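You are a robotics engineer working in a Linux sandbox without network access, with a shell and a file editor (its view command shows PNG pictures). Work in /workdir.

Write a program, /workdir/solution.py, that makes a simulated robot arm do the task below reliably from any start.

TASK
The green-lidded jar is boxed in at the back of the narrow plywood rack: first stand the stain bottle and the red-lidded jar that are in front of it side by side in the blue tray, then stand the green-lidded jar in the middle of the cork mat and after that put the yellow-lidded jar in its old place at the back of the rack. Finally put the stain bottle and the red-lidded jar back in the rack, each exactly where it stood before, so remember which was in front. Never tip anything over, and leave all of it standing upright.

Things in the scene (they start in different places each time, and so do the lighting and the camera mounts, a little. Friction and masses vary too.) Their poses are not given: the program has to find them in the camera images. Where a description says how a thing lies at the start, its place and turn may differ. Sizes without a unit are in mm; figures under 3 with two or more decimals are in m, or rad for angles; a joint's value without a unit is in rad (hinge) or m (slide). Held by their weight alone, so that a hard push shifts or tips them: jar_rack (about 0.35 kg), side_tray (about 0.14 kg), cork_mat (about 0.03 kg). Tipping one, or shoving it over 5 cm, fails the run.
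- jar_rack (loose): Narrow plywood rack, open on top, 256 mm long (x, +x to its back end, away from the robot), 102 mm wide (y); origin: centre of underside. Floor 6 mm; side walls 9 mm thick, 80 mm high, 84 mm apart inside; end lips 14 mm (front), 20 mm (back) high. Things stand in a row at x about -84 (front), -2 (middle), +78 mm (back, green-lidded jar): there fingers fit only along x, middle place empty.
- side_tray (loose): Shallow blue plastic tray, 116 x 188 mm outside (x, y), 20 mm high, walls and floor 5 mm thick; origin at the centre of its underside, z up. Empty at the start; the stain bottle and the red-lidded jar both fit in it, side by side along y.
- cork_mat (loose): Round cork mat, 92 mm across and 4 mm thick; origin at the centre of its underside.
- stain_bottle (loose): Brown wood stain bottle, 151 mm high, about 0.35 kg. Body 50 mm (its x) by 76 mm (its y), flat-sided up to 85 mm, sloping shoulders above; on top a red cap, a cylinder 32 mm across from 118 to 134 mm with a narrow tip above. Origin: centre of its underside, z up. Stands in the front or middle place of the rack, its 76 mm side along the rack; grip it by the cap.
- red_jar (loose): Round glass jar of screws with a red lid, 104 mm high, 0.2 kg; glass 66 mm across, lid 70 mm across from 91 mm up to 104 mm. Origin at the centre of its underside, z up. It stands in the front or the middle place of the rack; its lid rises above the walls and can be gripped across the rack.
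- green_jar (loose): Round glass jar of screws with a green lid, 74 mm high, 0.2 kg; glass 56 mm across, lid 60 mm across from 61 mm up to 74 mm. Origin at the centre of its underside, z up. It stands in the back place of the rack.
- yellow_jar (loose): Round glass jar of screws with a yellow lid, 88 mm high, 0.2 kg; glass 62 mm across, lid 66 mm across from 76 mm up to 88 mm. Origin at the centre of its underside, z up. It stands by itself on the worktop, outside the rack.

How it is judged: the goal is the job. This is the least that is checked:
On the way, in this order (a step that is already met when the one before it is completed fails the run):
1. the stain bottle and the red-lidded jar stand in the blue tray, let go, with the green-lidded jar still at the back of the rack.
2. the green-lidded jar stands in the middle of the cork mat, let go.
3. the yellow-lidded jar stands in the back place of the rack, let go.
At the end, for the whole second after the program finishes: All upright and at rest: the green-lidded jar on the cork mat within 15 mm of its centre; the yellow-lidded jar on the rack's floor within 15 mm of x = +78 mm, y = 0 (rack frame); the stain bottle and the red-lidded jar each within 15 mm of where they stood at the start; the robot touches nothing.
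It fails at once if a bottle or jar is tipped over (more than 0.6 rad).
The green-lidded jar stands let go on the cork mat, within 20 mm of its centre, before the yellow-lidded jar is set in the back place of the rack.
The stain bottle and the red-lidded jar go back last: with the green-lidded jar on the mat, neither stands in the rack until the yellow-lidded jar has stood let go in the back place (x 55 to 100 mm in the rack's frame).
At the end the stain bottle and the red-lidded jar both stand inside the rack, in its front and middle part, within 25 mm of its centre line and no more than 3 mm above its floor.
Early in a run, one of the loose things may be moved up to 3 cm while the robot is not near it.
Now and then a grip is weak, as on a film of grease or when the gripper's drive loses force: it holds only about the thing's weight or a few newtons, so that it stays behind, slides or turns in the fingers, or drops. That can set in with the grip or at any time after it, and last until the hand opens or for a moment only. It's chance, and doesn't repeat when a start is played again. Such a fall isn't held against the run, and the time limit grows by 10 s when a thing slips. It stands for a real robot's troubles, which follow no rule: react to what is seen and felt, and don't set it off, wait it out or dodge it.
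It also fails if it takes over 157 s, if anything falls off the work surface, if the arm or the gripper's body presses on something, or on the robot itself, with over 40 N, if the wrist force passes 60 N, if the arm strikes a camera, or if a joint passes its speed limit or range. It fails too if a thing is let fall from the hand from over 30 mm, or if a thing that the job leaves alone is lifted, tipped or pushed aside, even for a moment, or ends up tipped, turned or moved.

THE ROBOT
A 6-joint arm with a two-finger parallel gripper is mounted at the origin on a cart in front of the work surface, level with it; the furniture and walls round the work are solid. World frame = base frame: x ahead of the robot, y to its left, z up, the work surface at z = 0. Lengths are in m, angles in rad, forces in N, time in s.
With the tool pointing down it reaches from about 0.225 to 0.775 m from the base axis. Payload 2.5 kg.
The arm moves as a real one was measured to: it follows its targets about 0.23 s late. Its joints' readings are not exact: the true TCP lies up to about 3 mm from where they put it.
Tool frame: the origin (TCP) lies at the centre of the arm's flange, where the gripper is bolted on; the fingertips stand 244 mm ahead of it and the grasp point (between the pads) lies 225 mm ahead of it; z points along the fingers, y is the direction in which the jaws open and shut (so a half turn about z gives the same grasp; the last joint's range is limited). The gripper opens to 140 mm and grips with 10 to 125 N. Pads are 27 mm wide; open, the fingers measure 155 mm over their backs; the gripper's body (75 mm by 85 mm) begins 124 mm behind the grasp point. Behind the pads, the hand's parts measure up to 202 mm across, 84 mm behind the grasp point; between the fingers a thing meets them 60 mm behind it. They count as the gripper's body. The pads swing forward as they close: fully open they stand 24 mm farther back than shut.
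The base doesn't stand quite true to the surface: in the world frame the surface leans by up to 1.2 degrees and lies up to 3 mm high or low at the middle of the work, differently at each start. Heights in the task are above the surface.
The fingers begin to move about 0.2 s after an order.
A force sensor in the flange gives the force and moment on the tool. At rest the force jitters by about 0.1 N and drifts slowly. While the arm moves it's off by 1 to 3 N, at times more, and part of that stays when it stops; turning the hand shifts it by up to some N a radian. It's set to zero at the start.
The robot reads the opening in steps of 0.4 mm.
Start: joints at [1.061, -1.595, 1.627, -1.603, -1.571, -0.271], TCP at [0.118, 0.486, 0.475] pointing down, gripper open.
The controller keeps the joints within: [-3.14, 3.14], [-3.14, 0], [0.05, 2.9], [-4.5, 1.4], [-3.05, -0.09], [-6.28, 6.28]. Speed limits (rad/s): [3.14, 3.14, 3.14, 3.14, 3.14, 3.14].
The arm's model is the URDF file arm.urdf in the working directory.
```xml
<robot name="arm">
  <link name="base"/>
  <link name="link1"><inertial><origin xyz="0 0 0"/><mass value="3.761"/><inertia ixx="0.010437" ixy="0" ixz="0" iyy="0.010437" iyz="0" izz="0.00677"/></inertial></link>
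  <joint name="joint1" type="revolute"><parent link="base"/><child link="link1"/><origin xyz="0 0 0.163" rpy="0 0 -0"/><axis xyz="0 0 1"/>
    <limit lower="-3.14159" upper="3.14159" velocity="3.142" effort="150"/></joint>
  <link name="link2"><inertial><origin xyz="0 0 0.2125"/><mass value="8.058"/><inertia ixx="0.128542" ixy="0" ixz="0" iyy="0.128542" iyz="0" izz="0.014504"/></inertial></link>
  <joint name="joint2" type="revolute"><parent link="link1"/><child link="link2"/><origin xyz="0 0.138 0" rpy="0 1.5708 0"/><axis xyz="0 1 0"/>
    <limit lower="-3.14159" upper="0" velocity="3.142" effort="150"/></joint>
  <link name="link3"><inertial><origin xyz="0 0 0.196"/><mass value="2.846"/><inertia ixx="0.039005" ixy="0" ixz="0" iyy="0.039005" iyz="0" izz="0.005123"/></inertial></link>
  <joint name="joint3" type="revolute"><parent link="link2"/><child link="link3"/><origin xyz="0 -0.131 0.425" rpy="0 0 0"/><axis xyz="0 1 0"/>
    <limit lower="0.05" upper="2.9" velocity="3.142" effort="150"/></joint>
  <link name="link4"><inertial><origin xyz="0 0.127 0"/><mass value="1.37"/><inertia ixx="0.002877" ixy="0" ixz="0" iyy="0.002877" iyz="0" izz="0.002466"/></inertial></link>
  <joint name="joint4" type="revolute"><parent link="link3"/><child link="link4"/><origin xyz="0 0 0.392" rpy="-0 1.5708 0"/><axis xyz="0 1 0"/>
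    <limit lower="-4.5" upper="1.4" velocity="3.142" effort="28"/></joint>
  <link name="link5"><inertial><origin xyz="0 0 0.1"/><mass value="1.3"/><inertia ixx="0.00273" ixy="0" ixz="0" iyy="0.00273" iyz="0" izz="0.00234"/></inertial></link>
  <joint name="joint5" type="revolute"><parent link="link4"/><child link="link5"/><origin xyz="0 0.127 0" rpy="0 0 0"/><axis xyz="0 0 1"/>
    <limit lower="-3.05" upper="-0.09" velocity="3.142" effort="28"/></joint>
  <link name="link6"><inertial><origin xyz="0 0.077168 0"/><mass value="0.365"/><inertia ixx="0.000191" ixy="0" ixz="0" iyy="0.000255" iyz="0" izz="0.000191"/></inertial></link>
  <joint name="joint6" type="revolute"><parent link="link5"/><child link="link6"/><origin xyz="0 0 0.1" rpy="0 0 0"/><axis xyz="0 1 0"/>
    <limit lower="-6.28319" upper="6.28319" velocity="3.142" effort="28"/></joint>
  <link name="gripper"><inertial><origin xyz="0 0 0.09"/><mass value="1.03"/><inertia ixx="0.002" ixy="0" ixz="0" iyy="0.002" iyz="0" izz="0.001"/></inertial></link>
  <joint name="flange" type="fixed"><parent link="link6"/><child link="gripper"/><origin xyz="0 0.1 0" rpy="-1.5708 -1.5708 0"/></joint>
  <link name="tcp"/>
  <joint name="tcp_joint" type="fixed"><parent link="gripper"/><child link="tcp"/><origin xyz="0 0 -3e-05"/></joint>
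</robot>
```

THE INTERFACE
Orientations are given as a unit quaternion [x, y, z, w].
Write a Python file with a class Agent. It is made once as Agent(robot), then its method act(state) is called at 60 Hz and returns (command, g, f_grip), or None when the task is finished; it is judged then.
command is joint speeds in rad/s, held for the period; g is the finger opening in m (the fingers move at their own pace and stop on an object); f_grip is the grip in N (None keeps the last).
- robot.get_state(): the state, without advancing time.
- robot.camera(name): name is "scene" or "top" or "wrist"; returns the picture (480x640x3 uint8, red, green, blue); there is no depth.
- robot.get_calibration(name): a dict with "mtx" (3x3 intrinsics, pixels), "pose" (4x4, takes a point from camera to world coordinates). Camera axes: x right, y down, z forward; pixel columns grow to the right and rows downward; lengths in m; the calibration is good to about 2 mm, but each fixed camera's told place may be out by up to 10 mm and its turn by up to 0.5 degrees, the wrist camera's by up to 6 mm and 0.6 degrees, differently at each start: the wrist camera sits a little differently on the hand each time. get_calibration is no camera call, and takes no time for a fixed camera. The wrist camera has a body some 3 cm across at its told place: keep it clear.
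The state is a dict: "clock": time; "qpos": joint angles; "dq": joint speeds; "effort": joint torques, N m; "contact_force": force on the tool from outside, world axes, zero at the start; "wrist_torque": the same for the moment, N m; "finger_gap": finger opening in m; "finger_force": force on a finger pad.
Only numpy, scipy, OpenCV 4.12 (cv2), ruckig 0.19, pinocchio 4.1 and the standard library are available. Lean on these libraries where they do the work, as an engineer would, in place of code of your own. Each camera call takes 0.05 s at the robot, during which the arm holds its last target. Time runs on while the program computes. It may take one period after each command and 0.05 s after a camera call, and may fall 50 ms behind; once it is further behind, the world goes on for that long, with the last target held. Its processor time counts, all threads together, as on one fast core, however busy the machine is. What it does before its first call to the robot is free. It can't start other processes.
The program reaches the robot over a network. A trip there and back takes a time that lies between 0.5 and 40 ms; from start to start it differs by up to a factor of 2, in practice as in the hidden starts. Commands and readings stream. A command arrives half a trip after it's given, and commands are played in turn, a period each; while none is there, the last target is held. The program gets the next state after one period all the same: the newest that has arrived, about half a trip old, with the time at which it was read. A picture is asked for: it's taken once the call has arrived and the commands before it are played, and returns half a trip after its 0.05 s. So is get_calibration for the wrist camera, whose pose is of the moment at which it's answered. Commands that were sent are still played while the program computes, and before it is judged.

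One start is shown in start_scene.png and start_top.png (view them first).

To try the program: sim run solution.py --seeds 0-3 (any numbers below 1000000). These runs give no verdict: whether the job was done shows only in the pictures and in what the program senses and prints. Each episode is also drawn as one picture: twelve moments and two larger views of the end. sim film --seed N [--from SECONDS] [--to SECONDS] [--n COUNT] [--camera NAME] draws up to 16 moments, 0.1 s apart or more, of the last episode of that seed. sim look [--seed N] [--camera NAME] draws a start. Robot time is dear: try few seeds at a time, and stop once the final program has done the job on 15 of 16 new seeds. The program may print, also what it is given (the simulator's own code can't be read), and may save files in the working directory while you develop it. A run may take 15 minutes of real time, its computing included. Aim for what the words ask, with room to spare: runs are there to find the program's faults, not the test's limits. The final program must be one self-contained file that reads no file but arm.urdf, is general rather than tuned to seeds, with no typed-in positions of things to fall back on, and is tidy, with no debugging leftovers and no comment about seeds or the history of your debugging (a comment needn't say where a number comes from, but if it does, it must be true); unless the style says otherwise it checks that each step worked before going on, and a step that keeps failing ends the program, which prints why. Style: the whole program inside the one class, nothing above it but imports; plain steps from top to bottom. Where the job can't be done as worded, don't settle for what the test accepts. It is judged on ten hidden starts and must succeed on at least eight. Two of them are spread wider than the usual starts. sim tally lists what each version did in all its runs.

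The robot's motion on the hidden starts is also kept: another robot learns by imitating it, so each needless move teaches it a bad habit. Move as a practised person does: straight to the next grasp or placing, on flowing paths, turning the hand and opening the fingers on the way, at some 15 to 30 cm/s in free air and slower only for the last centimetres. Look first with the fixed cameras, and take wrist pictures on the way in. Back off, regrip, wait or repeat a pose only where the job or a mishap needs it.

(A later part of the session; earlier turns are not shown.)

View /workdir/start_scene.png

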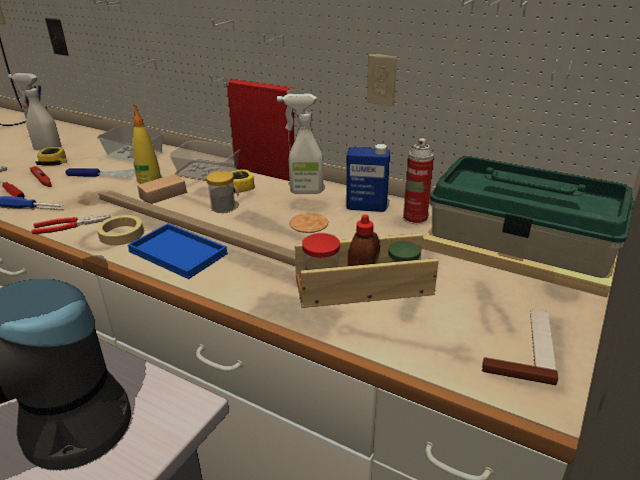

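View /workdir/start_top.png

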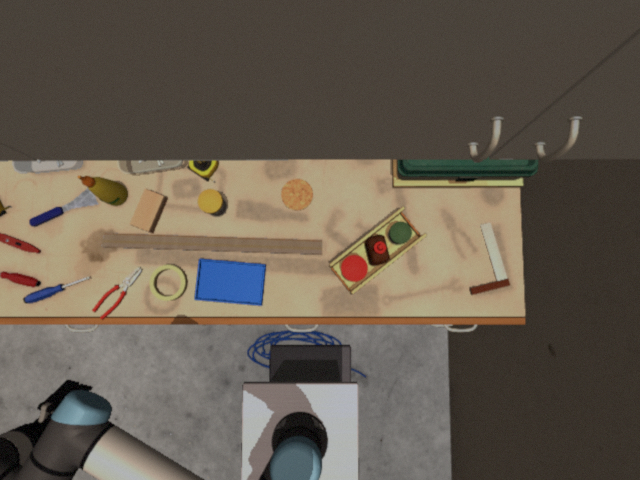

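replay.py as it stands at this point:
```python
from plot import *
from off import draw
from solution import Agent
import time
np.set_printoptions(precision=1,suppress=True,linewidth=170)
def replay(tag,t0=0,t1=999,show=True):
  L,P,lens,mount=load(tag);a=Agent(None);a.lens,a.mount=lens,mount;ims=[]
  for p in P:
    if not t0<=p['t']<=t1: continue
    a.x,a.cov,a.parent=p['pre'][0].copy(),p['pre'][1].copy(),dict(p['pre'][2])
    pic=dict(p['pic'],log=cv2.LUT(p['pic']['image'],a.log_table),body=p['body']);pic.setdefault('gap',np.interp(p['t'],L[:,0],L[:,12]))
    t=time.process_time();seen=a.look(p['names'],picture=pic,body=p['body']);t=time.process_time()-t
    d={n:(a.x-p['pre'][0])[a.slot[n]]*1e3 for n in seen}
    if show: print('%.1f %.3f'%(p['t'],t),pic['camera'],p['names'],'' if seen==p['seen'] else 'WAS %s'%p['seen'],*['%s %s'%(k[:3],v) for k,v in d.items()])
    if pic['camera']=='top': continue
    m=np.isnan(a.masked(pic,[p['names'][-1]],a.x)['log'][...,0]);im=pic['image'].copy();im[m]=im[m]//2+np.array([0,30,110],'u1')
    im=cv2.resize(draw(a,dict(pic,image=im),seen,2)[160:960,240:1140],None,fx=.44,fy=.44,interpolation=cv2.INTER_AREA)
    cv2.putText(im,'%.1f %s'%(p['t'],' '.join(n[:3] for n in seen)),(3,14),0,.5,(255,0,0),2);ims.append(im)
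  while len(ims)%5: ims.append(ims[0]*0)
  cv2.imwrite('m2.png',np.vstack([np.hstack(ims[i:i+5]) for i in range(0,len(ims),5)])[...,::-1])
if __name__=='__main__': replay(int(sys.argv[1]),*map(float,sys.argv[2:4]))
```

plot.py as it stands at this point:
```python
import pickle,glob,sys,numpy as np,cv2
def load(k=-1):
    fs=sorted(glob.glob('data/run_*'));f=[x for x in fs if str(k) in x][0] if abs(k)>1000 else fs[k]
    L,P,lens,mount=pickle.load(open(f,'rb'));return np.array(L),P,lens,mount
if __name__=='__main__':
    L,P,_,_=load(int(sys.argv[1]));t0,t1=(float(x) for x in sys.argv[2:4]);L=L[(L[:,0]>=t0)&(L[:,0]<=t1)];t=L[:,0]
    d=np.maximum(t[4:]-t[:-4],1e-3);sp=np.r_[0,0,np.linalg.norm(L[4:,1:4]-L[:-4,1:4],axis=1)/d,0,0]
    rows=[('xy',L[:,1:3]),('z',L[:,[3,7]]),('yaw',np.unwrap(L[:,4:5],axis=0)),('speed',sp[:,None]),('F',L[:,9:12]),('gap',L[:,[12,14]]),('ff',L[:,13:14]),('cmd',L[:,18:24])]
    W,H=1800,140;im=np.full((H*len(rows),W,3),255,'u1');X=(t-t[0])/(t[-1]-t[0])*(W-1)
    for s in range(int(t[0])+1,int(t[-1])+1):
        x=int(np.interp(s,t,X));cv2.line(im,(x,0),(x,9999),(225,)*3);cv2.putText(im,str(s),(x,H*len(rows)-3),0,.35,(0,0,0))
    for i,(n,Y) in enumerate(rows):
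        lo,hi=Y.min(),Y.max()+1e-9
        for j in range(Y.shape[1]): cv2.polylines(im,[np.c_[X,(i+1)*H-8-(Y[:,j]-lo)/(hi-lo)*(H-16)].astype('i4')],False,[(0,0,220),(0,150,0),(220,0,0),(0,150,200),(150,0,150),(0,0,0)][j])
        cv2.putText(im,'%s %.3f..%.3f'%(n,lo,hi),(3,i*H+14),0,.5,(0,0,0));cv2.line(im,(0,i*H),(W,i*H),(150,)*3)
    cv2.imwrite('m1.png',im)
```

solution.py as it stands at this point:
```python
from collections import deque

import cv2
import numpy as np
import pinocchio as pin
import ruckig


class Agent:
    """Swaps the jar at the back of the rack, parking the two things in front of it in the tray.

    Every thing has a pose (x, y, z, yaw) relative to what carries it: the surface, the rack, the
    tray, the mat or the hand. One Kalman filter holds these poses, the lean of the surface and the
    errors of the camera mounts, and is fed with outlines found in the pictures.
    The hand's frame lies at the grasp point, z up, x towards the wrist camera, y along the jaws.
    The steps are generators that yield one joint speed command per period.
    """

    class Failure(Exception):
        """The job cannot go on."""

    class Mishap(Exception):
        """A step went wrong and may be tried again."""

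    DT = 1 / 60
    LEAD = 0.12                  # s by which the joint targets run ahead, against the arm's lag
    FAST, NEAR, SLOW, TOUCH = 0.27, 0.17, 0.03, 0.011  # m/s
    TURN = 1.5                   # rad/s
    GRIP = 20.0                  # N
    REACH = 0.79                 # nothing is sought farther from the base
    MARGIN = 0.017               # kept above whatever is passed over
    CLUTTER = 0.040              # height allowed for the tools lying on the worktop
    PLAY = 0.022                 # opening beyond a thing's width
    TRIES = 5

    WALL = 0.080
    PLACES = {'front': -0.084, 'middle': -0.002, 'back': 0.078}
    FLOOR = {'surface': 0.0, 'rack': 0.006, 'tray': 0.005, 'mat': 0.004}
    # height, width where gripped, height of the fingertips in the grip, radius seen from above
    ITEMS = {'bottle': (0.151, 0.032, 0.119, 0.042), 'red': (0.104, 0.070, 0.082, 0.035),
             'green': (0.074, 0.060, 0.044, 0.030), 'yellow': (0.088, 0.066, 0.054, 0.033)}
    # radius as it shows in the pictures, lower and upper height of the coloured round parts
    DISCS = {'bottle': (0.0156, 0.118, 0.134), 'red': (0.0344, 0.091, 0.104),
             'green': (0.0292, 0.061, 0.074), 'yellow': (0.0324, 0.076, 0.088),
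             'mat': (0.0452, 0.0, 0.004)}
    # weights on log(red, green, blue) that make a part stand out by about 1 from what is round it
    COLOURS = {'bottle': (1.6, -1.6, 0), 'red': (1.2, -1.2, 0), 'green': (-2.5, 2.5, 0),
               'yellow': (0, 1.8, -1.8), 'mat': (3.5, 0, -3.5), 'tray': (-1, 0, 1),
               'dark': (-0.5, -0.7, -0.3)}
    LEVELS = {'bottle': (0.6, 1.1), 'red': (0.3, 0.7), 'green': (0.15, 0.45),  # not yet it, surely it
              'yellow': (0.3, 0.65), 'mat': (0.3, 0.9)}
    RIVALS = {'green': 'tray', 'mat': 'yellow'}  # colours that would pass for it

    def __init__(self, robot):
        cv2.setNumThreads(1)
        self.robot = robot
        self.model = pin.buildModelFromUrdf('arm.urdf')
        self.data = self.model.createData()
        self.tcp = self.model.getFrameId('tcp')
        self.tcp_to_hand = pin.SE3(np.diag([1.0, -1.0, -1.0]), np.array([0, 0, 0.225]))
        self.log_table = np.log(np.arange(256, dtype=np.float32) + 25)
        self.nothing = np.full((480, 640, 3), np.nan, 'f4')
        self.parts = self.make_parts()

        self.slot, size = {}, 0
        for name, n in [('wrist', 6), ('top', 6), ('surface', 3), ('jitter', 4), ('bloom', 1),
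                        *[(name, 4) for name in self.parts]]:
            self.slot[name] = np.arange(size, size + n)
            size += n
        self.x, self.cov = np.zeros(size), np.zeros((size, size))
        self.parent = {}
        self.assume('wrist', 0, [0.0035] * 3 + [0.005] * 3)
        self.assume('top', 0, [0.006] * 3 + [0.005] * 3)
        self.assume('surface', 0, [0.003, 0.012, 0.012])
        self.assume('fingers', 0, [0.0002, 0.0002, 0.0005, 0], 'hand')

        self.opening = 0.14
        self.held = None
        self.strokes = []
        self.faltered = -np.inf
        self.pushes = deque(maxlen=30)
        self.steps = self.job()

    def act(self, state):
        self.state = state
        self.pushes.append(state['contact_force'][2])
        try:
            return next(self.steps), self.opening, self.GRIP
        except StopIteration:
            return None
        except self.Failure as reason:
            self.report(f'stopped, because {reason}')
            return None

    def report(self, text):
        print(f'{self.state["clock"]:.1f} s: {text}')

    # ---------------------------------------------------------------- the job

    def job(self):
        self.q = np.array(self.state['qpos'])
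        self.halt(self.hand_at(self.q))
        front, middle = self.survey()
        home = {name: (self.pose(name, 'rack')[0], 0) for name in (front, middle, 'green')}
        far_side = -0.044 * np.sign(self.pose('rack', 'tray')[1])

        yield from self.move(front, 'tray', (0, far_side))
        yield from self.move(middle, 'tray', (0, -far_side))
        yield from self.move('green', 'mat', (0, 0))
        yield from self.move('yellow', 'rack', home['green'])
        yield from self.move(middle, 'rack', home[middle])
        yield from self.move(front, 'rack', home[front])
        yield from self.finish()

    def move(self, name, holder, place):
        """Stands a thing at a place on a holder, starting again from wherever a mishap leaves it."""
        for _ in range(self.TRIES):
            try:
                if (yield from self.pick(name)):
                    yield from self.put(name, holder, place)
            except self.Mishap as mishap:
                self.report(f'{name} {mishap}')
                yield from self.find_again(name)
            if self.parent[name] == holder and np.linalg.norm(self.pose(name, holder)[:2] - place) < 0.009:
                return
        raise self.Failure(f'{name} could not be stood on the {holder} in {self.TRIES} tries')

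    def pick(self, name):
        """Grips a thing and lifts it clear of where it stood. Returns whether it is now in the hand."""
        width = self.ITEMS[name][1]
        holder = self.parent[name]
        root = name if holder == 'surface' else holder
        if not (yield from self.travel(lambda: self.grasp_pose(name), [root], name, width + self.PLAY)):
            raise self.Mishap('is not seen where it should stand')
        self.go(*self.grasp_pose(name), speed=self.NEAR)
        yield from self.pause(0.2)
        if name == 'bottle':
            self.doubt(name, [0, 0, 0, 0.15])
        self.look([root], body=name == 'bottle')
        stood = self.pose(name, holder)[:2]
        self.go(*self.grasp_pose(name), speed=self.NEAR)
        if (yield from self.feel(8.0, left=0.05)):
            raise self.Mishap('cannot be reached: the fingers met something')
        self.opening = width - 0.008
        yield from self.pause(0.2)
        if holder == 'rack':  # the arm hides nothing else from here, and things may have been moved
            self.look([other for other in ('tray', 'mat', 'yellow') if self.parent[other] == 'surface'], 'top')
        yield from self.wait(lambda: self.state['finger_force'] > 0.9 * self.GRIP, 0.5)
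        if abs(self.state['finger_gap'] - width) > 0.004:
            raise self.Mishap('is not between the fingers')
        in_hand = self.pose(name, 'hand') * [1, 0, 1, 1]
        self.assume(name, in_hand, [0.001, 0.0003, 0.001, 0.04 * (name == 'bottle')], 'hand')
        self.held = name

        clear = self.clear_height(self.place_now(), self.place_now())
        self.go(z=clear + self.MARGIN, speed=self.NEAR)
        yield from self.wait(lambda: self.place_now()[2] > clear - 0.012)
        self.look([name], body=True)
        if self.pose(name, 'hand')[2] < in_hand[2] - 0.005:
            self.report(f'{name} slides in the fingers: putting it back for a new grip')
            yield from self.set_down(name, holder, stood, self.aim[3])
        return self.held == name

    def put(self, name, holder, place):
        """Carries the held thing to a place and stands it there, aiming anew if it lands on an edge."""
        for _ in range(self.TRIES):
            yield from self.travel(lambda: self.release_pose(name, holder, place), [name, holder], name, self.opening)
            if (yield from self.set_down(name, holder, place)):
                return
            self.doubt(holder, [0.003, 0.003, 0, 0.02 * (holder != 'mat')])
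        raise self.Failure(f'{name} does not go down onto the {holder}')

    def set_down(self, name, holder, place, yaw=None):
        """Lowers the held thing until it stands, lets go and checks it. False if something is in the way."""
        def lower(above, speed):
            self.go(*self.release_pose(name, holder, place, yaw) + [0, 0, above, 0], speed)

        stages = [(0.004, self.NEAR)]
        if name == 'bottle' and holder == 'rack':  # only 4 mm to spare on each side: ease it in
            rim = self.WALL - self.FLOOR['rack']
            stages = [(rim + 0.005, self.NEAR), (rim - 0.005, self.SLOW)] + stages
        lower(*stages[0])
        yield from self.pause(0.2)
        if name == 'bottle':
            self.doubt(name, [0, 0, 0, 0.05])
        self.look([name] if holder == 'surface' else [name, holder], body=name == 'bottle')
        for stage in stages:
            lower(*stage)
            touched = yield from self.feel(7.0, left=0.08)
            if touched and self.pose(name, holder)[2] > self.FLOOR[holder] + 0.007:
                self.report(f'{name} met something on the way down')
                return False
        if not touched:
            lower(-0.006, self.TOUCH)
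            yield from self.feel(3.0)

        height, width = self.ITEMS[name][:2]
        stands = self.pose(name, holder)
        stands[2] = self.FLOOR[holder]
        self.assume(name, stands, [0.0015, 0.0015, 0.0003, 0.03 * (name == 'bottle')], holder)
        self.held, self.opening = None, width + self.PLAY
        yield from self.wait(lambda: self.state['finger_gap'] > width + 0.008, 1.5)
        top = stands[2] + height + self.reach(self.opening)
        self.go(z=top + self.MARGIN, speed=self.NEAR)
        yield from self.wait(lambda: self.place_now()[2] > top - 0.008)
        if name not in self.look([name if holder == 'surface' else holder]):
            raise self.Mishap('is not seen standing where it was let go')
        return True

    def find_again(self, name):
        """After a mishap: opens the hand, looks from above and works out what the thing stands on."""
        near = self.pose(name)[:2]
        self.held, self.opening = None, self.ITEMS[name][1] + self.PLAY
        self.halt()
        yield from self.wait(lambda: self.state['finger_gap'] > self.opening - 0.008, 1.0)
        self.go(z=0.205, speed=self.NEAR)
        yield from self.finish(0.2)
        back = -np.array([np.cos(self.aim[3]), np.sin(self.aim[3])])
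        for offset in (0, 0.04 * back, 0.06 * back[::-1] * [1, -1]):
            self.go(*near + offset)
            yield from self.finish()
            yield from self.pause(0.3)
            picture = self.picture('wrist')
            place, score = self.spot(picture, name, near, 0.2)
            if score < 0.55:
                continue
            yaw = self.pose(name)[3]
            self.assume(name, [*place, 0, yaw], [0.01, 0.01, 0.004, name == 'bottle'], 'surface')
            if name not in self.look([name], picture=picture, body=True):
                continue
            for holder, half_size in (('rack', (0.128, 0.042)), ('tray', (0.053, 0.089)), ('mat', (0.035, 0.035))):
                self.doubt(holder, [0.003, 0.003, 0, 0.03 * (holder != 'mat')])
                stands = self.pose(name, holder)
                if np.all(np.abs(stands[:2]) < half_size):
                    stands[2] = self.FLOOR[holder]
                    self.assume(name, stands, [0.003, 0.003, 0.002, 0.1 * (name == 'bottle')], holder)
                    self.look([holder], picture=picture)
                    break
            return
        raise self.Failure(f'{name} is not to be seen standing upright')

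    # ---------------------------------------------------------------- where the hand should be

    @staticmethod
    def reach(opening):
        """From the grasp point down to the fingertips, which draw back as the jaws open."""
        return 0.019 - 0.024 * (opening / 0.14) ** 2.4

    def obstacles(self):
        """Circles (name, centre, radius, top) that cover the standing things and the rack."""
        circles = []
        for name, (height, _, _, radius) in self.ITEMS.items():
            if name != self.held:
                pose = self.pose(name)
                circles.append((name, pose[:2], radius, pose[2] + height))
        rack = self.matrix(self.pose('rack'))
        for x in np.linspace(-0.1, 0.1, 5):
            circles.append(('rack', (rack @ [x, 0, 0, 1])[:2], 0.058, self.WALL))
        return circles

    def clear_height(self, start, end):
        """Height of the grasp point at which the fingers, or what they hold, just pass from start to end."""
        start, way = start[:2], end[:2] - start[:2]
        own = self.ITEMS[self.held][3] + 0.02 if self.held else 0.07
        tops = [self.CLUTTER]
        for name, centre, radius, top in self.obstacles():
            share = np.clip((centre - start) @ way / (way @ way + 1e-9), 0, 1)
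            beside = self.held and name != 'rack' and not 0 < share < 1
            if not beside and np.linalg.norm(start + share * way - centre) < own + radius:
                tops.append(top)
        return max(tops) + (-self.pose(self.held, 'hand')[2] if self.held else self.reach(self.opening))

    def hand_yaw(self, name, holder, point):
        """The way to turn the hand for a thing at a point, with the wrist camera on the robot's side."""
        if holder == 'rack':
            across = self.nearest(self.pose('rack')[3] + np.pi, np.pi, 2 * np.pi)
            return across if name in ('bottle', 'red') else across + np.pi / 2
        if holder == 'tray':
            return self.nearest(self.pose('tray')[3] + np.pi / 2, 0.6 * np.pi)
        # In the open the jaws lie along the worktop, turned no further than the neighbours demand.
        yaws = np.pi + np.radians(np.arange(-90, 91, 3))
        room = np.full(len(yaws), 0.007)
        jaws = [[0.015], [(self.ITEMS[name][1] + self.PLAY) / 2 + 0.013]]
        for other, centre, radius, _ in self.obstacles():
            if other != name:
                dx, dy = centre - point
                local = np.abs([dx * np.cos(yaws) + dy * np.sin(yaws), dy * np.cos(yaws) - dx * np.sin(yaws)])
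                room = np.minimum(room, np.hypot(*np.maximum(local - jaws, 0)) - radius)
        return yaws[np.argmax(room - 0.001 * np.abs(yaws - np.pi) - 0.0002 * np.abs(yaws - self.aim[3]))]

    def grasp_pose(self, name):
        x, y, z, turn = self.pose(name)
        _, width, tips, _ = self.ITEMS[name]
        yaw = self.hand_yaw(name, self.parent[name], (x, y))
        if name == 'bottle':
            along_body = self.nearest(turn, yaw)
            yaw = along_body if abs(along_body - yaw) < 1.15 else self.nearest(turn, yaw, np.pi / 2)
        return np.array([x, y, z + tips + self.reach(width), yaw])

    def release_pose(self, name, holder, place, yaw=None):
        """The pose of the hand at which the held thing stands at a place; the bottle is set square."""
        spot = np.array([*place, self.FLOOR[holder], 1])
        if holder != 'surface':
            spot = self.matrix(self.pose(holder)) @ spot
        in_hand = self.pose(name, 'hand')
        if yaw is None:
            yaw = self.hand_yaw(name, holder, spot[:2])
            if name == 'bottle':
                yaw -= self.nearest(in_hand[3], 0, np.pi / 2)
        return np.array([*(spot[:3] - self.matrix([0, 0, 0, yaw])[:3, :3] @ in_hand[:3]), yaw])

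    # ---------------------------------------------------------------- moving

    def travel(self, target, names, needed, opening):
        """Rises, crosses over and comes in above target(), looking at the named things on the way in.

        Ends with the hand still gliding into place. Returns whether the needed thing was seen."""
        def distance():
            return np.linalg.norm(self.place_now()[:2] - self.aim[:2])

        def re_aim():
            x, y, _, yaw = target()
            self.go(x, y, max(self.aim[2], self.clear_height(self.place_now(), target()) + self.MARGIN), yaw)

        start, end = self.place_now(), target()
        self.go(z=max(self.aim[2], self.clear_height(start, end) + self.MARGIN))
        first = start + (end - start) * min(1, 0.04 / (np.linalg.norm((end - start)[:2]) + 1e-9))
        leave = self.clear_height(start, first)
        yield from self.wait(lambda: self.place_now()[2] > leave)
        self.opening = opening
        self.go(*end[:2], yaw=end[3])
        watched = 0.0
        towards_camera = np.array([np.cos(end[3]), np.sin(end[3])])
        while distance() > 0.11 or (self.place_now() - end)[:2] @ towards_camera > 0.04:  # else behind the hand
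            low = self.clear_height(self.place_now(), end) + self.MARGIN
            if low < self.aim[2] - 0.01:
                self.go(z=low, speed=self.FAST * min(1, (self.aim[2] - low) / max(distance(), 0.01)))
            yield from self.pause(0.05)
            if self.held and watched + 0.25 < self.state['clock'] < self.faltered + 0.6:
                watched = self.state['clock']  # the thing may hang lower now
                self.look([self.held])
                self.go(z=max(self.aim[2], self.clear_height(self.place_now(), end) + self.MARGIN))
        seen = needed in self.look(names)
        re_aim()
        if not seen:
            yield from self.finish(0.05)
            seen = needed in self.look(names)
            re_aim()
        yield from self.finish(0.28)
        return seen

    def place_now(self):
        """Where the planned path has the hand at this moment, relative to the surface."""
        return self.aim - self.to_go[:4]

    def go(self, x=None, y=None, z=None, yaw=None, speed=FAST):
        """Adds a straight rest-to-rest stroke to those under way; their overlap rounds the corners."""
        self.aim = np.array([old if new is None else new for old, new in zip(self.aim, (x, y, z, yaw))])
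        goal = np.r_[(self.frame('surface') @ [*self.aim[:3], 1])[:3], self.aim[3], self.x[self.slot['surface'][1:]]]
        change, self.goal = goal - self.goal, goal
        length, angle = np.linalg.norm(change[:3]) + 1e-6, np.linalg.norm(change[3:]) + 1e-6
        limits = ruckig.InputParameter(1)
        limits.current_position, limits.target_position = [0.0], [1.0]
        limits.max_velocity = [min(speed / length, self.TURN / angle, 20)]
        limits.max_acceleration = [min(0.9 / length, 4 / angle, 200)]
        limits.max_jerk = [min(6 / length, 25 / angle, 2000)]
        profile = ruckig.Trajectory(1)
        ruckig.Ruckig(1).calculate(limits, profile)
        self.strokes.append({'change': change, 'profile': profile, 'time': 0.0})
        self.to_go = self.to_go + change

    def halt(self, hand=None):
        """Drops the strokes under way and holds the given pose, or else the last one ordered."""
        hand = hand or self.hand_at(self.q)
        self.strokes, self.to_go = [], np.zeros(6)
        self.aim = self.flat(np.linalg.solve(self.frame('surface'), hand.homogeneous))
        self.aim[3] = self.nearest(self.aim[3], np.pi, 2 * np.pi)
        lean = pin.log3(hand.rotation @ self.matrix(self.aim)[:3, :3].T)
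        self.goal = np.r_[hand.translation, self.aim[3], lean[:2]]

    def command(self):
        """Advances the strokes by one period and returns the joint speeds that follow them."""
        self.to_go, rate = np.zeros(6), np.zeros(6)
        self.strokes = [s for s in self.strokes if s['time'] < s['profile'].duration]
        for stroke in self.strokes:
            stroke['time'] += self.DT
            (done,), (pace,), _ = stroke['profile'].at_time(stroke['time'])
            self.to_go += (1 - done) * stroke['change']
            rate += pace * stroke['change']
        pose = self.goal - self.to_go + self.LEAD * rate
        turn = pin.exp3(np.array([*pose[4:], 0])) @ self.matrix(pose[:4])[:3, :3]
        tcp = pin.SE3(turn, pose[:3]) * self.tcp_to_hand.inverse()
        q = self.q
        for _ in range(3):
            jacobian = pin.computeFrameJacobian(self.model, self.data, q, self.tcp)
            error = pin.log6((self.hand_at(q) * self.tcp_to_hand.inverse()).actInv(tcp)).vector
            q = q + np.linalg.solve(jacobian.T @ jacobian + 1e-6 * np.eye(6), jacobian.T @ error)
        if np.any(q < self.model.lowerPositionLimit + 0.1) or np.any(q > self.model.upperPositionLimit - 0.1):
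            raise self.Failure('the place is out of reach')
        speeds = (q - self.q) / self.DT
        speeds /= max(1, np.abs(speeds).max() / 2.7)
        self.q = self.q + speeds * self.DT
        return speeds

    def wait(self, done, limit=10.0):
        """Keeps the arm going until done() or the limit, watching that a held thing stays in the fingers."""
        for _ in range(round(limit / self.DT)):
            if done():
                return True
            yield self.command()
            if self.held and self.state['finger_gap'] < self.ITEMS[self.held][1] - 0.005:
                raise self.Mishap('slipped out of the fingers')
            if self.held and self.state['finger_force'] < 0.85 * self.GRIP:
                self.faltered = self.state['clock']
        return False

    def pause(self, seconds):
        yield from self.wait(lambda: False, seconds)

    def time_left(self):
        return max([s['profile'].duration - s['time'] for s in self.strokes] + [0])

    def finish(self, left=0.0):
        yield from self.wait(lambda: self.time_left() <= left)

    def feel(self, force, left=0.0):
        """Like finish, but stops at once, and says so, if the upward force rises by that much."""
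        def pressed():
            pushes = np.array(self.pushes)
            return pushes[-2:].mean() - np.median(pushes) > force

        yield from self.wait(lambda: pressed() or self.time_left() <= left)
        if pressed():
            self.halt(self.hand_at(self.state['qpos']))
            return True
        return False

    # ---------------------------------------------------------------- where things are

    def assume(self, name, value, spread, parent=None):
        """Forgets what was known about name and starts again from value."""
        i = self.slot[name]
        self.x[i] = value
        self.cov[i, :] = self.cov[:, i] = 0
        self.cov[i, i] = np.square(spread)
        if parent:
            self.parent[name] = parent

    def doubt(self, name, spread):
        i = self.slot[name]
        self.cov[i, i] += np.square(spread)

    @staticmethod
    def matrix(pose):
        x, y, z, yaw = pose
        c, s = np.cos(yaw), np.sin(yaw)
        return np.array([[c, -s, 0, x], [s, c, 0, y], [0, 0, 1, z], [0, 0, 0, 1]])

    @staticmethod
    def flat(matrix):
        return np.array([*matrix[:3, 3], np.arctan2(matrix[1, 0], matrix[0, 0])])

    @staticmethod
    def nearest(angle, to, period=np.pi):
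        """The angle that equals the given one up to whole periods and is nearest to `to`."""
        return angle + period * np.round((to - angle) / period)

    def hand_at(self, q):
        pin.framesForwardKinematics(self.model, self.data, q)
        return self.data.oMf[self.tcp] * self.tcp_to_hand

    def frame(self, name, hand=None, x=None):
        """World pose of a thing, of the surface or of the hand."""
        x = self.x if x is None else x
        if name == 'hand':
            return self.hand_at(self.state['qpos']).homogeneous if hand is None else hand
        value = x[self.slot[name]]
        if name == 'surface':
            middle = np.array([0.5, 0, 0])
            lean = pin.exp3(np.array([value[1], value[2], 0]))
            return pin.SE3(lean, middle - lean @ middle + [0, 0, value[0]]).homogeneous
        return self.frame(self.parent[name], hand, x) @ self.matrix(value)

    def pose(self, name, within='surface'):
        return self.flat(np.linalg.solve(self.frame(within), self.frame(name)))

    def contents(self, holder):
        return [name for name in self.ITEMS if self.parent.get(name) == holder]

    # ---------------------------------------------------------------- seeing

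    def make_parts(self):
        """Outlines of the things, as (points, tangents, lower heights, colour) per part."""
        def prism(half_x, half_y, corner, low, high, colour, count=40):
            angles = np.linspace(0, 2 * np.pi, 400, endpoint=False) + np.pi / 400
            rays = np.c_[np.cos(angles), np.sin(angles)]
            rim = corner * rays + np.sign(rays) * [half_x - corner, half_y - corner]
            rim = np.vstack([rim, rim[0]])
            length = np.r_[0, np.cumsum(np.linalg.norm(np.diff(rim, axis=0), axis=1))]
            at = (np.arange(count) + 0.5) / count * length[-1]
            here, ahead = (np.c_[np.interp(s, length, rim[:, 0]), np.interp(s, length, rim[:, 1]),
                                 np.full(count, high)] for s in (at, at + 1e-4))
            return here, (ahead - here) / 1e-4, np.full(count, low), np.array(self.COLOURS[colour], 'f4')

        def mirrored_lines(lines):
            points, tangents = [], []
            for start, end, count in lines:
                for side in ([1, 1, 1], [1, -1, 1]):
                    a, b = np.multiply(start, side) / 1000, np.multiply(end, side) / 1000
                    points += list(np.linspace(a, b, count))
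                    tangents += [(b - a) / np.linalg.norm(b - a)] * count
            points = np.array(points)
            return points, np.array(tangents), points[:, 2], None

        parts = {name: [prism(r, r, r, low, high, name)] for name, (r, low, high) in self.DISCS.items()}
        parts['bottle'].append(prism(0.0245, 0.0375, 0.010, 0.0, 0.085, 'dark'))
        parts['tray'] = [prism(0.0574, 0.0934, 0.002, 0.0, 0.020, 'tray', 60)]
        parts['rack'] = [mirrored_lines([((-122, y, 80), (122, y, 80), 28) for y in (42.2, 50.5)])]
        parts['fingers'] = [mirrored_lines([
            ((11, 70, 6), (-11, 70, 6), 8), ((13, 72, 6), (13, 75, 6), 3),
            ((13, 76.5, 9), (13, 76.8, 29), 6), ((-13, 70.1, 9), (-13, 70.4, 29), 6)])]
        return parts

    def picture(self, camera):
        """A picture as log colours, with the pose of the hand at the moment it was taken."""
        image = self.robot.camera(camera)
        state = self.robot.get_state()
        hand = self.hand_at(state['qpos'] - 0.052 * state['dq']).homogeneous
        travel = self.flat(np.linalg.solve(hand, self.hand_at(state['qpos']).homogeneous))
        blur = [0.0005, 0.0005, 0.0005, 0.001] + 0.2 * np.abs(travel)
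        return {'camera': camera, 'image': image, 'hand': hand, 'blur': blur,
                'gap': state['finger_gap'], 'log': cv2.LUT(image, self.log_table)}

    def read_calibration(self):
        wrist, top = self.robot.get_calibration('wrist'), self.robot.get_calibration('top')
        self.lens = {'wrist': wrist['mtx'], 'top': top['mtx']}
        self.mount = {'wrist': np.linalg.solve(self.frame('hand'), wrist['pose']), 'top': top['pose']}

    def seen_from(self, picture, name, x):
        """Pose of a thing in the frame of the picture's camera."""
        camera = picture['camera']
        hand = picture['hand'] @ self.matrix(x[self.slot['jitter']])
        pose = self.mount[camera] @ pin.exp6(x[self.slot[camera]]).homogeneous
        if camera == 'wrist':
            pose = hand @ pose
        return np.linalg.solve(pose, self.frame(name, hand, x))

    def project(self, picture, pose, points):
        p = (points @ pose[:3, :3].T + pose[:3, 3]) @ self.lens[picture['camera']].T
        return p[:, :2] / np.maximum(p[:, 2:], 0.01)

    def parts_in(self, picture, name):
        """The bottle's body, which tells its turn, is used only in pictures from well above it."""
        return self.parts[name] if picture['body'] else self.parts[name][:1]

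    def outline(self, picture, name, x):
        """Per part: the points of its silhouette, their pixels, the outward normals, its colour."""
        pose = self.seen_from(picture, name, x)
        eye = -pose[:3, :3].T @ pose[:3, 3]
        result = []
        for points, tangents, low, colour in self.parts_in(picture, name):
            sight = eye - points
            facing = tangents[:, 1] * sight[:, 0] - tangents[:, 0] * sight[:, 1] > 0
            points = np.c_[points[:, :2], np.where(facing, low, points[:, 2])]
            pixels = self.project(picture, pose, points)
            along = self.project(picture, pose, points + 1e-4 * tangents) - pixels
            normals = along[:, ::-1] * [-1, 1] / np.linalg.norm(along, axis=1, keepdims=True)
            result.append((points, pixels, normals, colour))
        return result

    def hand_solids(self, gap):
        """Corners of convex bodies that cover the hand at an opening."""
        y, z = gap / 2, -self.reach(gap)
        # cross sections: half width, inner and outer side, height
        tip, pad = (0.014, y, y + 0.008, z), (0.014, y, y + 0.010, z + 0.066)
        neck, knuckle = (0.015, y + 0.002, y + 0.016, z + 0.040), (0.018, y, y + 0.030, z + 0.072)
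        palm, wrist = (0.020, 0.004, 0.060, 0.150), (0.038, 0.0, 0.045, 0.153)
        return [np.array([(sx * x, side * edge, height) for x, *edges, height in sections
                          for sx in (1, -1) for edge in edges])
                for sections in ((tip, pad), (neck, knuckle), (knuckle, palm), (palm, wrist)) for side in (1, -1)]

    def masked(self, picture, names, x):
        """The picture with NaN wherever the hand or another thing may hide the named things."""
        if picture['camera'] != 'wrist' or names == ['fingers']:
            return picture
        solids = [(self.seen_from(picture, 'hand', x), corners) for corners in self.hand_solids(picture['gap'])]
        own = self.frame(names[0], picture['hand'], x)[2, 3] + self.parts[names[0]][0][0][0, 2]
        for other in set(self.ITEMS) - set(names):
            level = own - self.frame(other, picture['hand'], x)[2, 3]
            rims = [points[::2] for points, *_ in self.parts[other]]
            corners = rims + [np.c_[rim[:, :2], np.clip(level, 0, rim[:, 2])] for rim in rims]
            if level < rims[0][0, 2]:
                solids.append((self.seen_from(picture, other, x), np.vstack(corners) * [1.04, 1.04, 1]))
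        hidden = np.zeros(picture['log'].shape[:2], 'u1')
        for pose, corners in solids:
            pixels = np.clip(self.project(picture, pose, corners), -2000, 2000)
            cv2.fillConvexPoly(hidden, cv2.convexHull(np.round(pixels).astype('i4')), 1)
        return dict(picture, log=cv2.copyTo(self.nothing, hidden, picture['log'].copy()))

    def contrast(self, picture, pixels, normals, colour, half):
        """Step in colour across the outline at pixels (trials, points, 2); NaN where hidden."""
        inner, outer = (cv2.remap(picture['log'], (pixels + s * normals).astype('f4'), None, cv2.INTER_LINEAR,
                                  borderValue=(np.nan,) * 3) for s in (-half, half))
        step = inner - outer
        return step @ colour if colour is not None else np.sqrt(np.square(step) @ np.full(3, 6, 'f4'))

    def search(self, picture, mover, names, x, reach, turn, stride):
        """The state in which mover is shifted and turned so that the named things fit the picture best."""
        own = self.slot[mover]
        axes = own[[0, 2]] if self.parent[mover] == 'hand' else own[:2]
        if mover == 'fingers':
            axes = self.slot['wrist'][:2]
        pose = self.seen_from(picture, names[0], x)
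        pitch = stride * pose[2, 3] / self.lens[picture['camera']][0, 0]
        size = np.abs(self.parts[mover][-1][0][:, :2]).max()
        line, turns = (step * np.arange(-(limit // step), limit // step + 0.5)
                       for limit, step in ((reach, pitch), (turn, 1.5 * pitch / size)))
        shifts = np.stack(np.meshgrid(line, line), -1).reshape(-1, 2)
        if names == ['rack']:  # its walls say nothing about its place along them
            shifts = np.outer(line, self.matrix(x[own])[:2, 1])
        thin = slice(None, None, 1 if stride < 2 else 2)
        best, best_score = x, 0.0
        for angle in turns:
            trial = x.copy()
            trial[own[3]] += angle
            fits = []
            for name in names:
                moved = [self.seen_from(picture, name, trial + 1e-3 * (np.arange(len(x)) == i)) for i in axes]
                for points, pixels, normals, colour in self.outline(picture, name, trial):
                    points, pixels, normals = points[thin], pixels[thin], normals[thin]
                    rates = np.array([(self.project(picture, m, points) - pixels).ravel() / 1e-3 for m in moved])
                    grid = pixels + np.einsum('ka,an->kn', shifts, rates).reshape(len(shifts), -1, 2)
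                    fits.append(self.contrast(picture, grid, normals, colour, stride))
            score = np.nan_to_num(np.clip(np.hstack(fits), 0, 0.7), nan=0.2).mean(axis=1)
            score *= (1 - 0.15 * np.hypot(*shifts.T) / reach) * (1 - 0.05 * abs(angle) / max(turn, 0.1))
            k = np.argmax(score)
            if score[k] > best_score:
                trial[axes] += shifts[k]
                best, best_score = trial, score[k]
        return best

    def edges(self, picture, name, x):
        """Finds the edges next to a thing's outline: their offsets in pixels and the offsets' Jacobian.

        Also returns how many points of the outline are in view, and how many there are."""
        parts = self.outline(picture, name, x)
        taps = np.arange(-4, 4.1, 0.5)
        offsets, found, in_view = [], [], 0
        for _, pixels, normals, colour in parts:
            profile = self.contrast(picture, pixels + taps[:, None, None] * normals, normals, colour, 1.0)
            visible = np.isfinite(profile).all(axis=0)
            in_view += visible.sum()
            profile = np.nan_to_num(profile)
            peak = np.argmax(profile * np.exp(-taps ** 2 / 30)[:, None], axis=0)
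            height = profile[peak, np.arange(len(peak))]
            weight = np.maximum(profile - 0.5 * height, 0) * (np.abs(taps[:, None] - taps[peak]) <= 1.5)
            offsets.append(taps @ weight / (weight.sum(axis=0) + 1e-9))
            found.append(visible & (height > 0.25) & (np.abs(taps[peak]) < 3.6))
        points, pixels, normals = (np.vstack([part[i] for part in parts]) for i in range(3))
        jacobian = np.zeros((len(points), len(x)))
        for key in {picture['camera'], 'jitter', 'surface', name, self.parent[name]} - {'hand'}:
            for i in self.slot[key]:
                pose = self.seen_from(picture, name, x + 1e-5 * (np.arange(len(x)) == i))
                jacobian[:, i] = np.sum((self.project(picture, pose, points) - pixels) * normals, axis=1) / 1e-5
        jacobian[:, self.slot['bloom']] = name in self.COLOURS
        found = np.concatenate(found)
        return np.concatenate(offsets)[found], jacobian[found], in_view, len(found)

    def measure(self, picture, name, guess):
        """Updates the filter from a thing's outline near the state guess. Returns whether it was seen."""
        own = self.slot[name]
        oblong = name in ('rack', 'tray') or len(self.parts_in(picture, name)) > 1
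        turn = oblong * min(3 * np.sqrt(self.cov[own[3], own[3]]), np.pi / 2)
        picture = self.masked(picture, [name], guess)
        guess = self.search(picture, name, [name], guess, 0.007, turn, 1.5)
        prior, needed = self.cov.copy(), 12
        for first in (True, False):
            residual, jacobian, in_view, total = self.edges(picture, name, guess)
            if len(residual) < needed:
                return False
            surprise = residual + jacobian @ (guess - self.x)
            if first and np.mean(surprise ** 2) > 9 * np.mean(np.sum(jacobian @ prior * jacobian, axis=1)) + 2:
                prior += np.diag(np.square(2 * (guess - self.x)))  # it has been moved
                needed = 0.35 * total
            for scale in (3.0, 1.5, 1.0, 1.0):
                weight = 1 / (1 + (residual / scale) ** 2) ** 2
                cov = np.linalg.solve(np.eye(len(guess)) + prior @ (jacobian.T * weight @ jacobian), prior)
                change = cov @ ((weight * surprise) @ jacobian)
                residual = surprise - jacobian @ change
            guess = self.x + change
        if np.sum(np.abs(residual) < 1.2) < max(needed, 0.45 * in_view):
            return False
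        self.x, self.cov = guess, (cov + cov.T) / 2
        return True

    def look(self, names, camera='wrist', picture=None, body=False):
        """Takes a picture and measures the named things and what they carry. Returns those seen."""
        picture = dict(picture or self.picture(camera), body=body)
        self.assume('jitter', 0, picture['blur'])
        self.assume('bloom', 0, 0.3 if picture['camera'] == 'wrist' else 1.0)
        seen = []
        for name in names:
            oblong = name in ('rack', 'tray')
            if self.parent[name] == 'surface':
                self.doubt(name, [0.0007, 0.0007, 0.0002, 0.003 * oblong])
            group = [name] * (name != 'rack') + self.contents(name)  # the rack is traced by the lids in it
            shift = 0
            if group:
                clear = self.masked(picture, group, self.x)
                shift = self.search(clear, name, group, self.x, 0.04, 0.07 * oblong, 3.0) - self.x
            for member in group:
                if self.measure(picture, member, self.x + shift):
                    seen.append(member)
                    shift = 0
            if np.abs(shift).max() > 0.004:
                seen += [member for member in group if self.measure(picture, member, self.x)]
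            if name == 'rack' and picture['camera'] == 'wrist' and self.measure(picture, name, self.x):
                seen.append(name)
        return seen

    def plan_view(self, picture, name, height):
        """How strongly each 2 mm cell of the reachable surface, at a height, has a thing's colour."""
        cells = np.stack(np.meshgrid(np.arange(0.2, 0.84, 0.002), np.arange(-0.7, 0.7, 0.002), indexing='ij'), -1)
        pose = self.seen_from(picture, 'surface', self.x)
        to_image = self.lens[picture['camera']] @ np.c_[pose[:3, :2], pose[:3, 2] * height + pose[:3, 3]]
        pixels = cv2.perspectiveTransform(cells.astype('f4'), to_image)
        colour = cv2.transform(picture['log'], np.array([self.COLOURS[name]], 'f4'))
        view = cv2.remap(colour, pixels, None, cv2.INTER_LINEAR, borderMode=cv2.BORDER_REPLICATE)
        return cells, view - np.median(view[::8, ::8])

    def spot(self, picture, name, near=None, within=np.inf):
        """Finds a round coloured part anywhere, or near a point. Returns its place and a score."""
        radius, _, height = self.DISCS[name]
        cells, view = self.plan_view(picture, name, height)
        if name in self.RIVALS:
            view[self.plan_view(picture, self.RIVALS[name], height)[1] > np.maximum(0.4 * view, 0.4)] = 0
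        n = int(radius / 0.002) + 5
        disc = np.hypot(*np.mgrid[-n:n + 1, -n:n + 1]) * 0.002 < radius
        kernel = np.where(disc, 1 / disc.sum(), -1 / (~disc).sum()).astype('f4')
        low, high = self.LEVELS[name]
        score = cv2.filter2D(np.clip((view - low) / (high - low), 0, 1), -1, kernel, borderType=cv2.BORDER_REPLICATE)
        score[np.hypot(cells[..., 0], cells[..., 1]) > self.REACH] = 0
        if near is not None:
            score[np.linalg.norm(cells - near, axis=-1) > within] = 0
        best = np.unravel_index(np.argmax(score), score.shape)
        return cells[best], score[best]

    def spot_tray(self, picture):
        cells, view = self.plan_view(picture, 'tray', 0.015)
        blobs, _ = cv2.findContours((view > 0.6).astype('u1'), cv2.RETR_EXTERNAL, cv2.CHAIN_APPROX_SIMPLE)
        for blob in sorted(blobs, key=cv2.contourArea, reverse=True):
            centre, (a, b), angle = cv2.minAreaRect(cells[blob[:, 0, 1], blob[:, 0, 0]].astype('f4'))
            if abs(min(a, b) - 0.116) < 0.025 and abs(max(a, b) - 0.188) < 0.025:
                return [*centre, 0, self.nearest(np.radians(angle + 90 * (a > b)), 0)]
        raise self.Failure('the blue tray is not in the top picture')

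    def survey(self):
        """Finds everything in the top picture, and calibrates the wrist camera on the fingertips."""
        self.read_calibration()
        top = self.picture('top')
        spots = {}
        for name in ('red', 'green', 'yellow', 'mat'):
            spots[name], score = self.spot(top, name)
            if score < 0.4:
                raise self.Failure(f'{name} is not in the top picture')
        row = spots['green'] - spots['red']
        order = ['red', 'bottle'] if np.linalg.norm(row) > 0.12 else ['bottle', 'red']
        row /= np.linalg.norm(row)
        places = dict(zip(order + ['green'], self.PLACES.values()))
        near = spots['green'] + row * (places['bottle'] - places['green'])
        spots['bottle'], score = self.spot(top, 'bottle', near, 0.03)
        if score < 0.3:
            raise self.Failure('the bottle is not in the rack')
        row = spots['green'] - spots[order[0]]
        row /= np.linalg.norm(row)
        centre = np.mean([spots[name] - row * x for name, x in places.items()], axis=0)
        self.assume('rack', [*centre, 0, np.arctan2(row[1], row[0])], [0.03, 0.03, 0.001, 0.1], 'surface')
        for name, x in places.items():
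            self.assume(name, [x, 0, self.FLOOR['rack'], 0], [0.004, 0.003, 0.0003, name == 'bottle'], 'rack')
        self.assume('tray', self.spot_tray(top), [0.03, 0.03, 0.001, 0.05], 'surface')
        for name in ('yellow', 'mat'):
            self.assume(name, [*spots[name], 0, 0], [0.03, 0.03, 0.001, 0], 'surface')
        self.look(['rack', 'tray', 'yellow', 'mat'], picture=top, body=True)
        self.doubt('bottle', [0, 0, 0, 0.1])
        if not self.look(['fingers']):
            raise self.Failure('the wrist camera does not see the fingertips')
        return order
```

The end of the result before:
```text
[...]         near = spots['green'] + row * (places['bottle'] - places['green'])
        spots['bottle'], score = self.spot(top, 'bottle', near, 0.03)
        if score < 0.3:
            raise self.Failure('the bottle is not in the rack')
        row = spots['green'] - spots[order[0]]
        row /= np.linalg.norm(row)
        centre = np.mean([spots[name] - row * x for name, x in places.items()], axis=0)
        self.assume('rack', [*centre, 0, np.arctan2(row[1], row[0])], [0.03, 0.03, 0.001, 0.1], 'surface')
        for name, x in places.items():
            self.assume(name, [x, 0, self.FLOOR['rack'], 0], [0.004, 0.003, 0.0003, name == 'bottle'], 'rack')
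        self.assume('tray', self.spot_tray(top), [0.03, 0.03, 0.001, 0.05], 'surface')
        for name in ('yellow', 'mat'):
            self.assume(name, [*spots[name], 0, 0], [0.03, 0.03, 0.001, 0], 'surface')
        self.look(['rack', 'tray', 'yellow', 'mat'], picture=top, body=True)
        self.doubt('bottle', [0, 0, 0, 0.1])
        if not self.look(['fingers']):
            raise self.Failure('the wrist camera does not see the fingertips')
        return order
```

```bash
cd /workdir; python - <<'E'
s=open('solution.py').read()
def rep(a,b):
    global s
    assert s.count(a)==1,(s.count(a),a)
    s=s.replace(a,b)
def span(a,b,new):
    global s
    i=s.index(a);j=s.index(b,i);s=s[:i]+new+s[j:]
rep("        own = self.ITEMS[self.held][3] + 0.02 if self.held else 0.07\n","        own = self.ITEMS[self.held][3] if self.held else 0.05\n")
span("            beside = self.held","                tops.append(top)","""            # A neighbour at either end is no obstacle to a held thing unless it is underneath it.
            spare = -0.008 if self.held and name != 'rack' and not 0 < share < 1 else 0.02
            if np.linalg.norm(start + share * way - centre) < own + radius + spare:
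""")
span("        self.opening = width - 0.008\n","        in_hand = self.pose(name, 'hand') * ","""        self.opening = width - self.SQUEEZE
        yield from self.pause(0.2)
        if holder == 'rack':  # while the fingers close: has anything else been moved meanwhile?
            self.look([other for other in ('tray', 'mat', 'yellow') if self.parent[other] == 'surface'], 'top')
        yield from self.make_sure_of_grip(name)
""")
rep("    def put(self",'''    def make_sure_of_grip(self, name):
        """Waits for the closing fingers to bear on a thing, and grips anew if they do so feebly."""
        width = self.ITEMS[name][1]
        for _ in range(self.TRIES):
            firm = yield from self.wait(lambda: self.state['finger_force'] > 0.9 * self.GRIP, 0.6)
            if abs(self.state['finger_gap'] - width) > 0.004:
                raise self.Mishap('is not between the fingers')
            if firm:
                return
            self.report(f'the grip on {name} is feeble: gripping anew')
            self.opening = width + self.PLAY
            yield from self.wait(lambda: self.state['finger_gap'] > width + 0.008, 1.5)
            self.opening = width - self.SQUEEZE
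        raise self.Failure(f'the fingers get no firm grip on {name}')

    def put(self''')
rep("    TRIES = 5\n","    SQUEEZE = 0.008              # the fingers are ordered this much narrower, so a loss shows in the gap\n    TRIES = 5\n")
rep("""    LEVELS = {'bottle': (0.6, 1.1), 'red': (0.3, 0.7), 'green': (0.15, 0.45),  # not yet it, surely it
""","""    # how far a colour stands out from the worktop where it begins to count, and where it counts fully
    LEVELS = {'bottle': (0.6, 1.1), 'red': (0.3, 0.7), 'green': (0.15, 0.45),
""")
rep("""        self.slot, size = {}, 0
""","""        # The filter's state. Per picture: 'jitter' is the error of the hand's pose, 'bloom' the
        # number of pixels by which coloured outlines look too large.
        self.slot, size = {}, 0
""")
s=s.replace("blur","jitter")
rep("""        self.strokes = []
        self.faltered = -np.inf
        self.pushes = deque(maxlen=30)
""","""        self.faltered = -np.inf          # when the force on the fingers last dipped
        self.pushes = deque(maxlen=30)   # the latest upward forces on the hand
""")
rep("""        while distance() > 0.11 or (self.place_now() - end)[:2] @ towards_camera > 0.04:  # else behind the hand
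""","""        # Glide down as the way clears, until the target is near and no longer hidden behind the hand.
        while distance() > 0.11 or (self.place_now() - end)[:2] @ towards_camera > 0.04:
""")
rep("""        for _ in range(self.TRIES):
            yield from self.travel(lambda: self.release_pose(name, holder, place), [name, holder], name, self.opening)
""","""        for _ in range(self.TRIES):
            yield from self.travel(lambda: self.release_pose(name, holder, place),
                                   [name, holder], name, self.opening)
""")
rep("        def mirrored_lines(lines):\n","        def mirrored_lines(lines):  # ends in mm\n")
rep("    def doubt(self, name, spread):\n",'    def doubt(self, name, spread):\n        """Allows for name having shifted by about spread."""\n')
rep("    def finish(self, left=0.0):\n",'    def finish(self, left=0.0):\n        """Runs on until the strokes under way have no more than `left` seconds to go."""\n')
open('solution.py','w').write(s)
E
cat > i.txt <<'E'
    done=set()
    def once(s,k):
        if k in s.done: return False
        s.done.add(k); print('  INJECT',k); return True
    def make_sure_of_grip(s,name):
        if name=='green' and s.once('feeble'): s.fake=s.state['clock']+.7
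        yield from super().make_sure_of_grip(name)
    _act=act
    def act(s,st):
        if st['clock']<getattr(s,'fake',-1): st=dict(st,finger_force=min(3,st['finger_force']))
        return s._act(st)
    _look=look
    def look(s,names,**k): 
        r=s._look(names,**k)
        if names==[s.held] and s.held in('bottle','yellow') and s.once('slide '+s.held): s.x[s.slot[s.held][2]]-=.006
        return r
    look=(lambda f: lambda s,n,camera='wrist',**k: f(s,n,camera=camera,**k))(look)
    def put(s,name,holder,place):
        if name in('bottle','red') and holder=='rack' and s.once('strand '+name):
            x,y=(s.pose('tray')[:2]*.55+s.pose('rack')[:2]*.45)*[0,1]+[.41,.03]
            s.go(z=.235); yield from s.finish(.2); s.go(x,y,yaw=s.aim[3]+.7); yield from s.finish()
            s.go(z=-s.pose(name,'hand')[2]+.008,speed=.15); yield from s.finish(); yield from s.pause(.2)
            s.x[s.slot[name][:2]]+=[.03,-.04]
            raise s.Mishap('(harness) stranded')
        yield from super().put(name,holder,place)
E
python mkdev.py i.txt; sim run dev.py --seeds 2 | sed 's/(forces.*limit)//'
```

```text
seed 2: ran (73.59 s, 0.12 s of it while the program computed)
  peaks : {'wrist_N': 14.15, 'joint_speed': 0.56}
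  printed:
      4.6 jump top mat [-12.6  26.2   0.    0. ]
      INJECT slide bottle
    13.2 s: bottle slides in the fingers: putting it back for a new grip
      INJECT feeble
    25.9 s: the grip on green is feeble: gripping anew
      INJECT slide yellow
    34.4 s: yellow slides in the fingers: putting it back for a new grip
      34.7 jump wrist yellow [0.1 0.  6.3 0. ]
      INJECT strand bottle
    48.2 s: bottle (harness) stranded
      INJECT strand red
    64.1 s: red (harness) stranded
    tag 826788607 bottle/rack[-3.6  0.3] red/rack[-82.4  -0.7] green/mat[-0.5  0.3] yellow/rack[77.6 -0.2] | touch r:4.9 b!NOTOUCH-0.2 b:4.2 g:3.6 y:0.4 y:6.0 b:4.1 r:4.6
seed 2 drawn, picture: /workdir/pics/film_43_2.png
1 run
```

```bash
cd /workdir; python replay.py 826788607 13 16; cat > slide.py <<'E'
from plot import *
from solution import Agent
np.set_printoptions(precision=1,suppress=True,linewidth=190)
R={}
for f in sorted(glob.glob('data/run_*'))[-12:-1]:
  L,P,lens,mount=pickle.load(open(f,'rb'));a=Agent(None);a.lens,a.mount=lens,mount
  for p in P[::2]:
    n=p['held']
    if not n or n not in p['seen'] or p['pic']['camera']=='top': continue
    pic=dict(p['pic'],log=cv2.LUT(p['pic']['image'],a.log_table));e=[]
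    for dz in(2,4,6,10,14,25):
        a.x,a.cov,a.parent=p['pre'][0].copy(),p['pre'][1].copy(),dict(p['pre'][2]);a.x[a.slot[n][2]]+=dz/1e3
        a.look([n],picture=pic,body=p['body']);e.append((a.x-p['x'])[a.slot[n][2]]*1e3)
    R.setdefault(n,[]).append(e)
for n,e in R.items(): print(n,len(e),'median',np.median(np.abs(e),0),'max',np.abs(e).max(0))
E
python slide.py
```

```text
13.2 0.015 wrist ['bottle']  bot [  1.1   0.   -0.5 -22.8]
13.4 0.027 wrist ['bottle', 'rack']  bot [-0.1  0.1  0.  20.2] rac [ 0.2  0.2 -0.1 -0.2]
Traceback (most recent call last):
  File "/workdir/slide.py", line 13, in <module>
    a.look([n],picture=pic,body=p['body']);e.append((a.x-p['x'])[a.slot[n][2]]*1e3)
    ~~~~~~^^^^^^^^^^^^^^^^^^^^^^^^^^^^^^^^
  File "/workdir/solution.py", line 720, in look
    self.assume('jitter', 0, picture['jitter'])
                             ~~~~~~~^^^^^^^^^^
KeyError: 'jitter'
```

```bash
cd /workdir; sed -i "s/;e=\[\]/;e=[];pic.setdefault('jitter',pic.get('blur'))/" slide.py; python slide.py
```

```text
red 30 median [2.1 0.3 0.3 0.4 0.3 0.4] max [2.7 2.5 4.8 1.6 1.4 1.4]
bottle 27 median [1.9 3.  0.7 0.5 0.6 0.4] max [2.3 4.3 6.2 8.  1.7 1.6]
green 11 median [2.  0.1 0.1 0.1 0.1 0.3] max [2.2 2.5 4.3 1.  0.7 0.7]
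yellow 13 median [2.1 0.3 0.1 0.1 0.2 0.1] max [2.3 2.2 4.  0.6 0.6 0.6]
```

```bash
cd /workdir; python - <<'E'
s=open('solution.py').read()
a="""                self.doubt(name, [0.0007, 0.0007, 0.0002, 0.003 * oblong])
"""
assert a in s
s=s.replace(a,a+"""            elif name in self.contents('hand'):
                self.doubt(name, [0, 0, 0.002, 0])
""")
open('solution.py','w').write(s)
E
sed -i 's/for dz in(2,/for dz in(0,2,/' slide.py; python slide.py
```

```text
red 30 median [0.2 0.1 0.2 0.3 0.4 0.3 0.4] max [1.1 0.9 0.8 1.4 1.7 1.4 1.4]
bottle 27 median [0.3 0.2 0.3 0.5 0.5 0.6 0.4] max [0.9 1.3 1.9 2.5 4.  1.7 1.6]
green 11 median [0.1 0.  0.1 0.2 0.1 0.1 0.3] max [0.5 0.2 0.4 0.8 1.8 0.7 0.7]
yellow 13 median [0.1 0.1 0.2 0.2 0.1 0.2 0.1] max [0.4 0.7 1.  1.3 2.  0.6 0.6]
```

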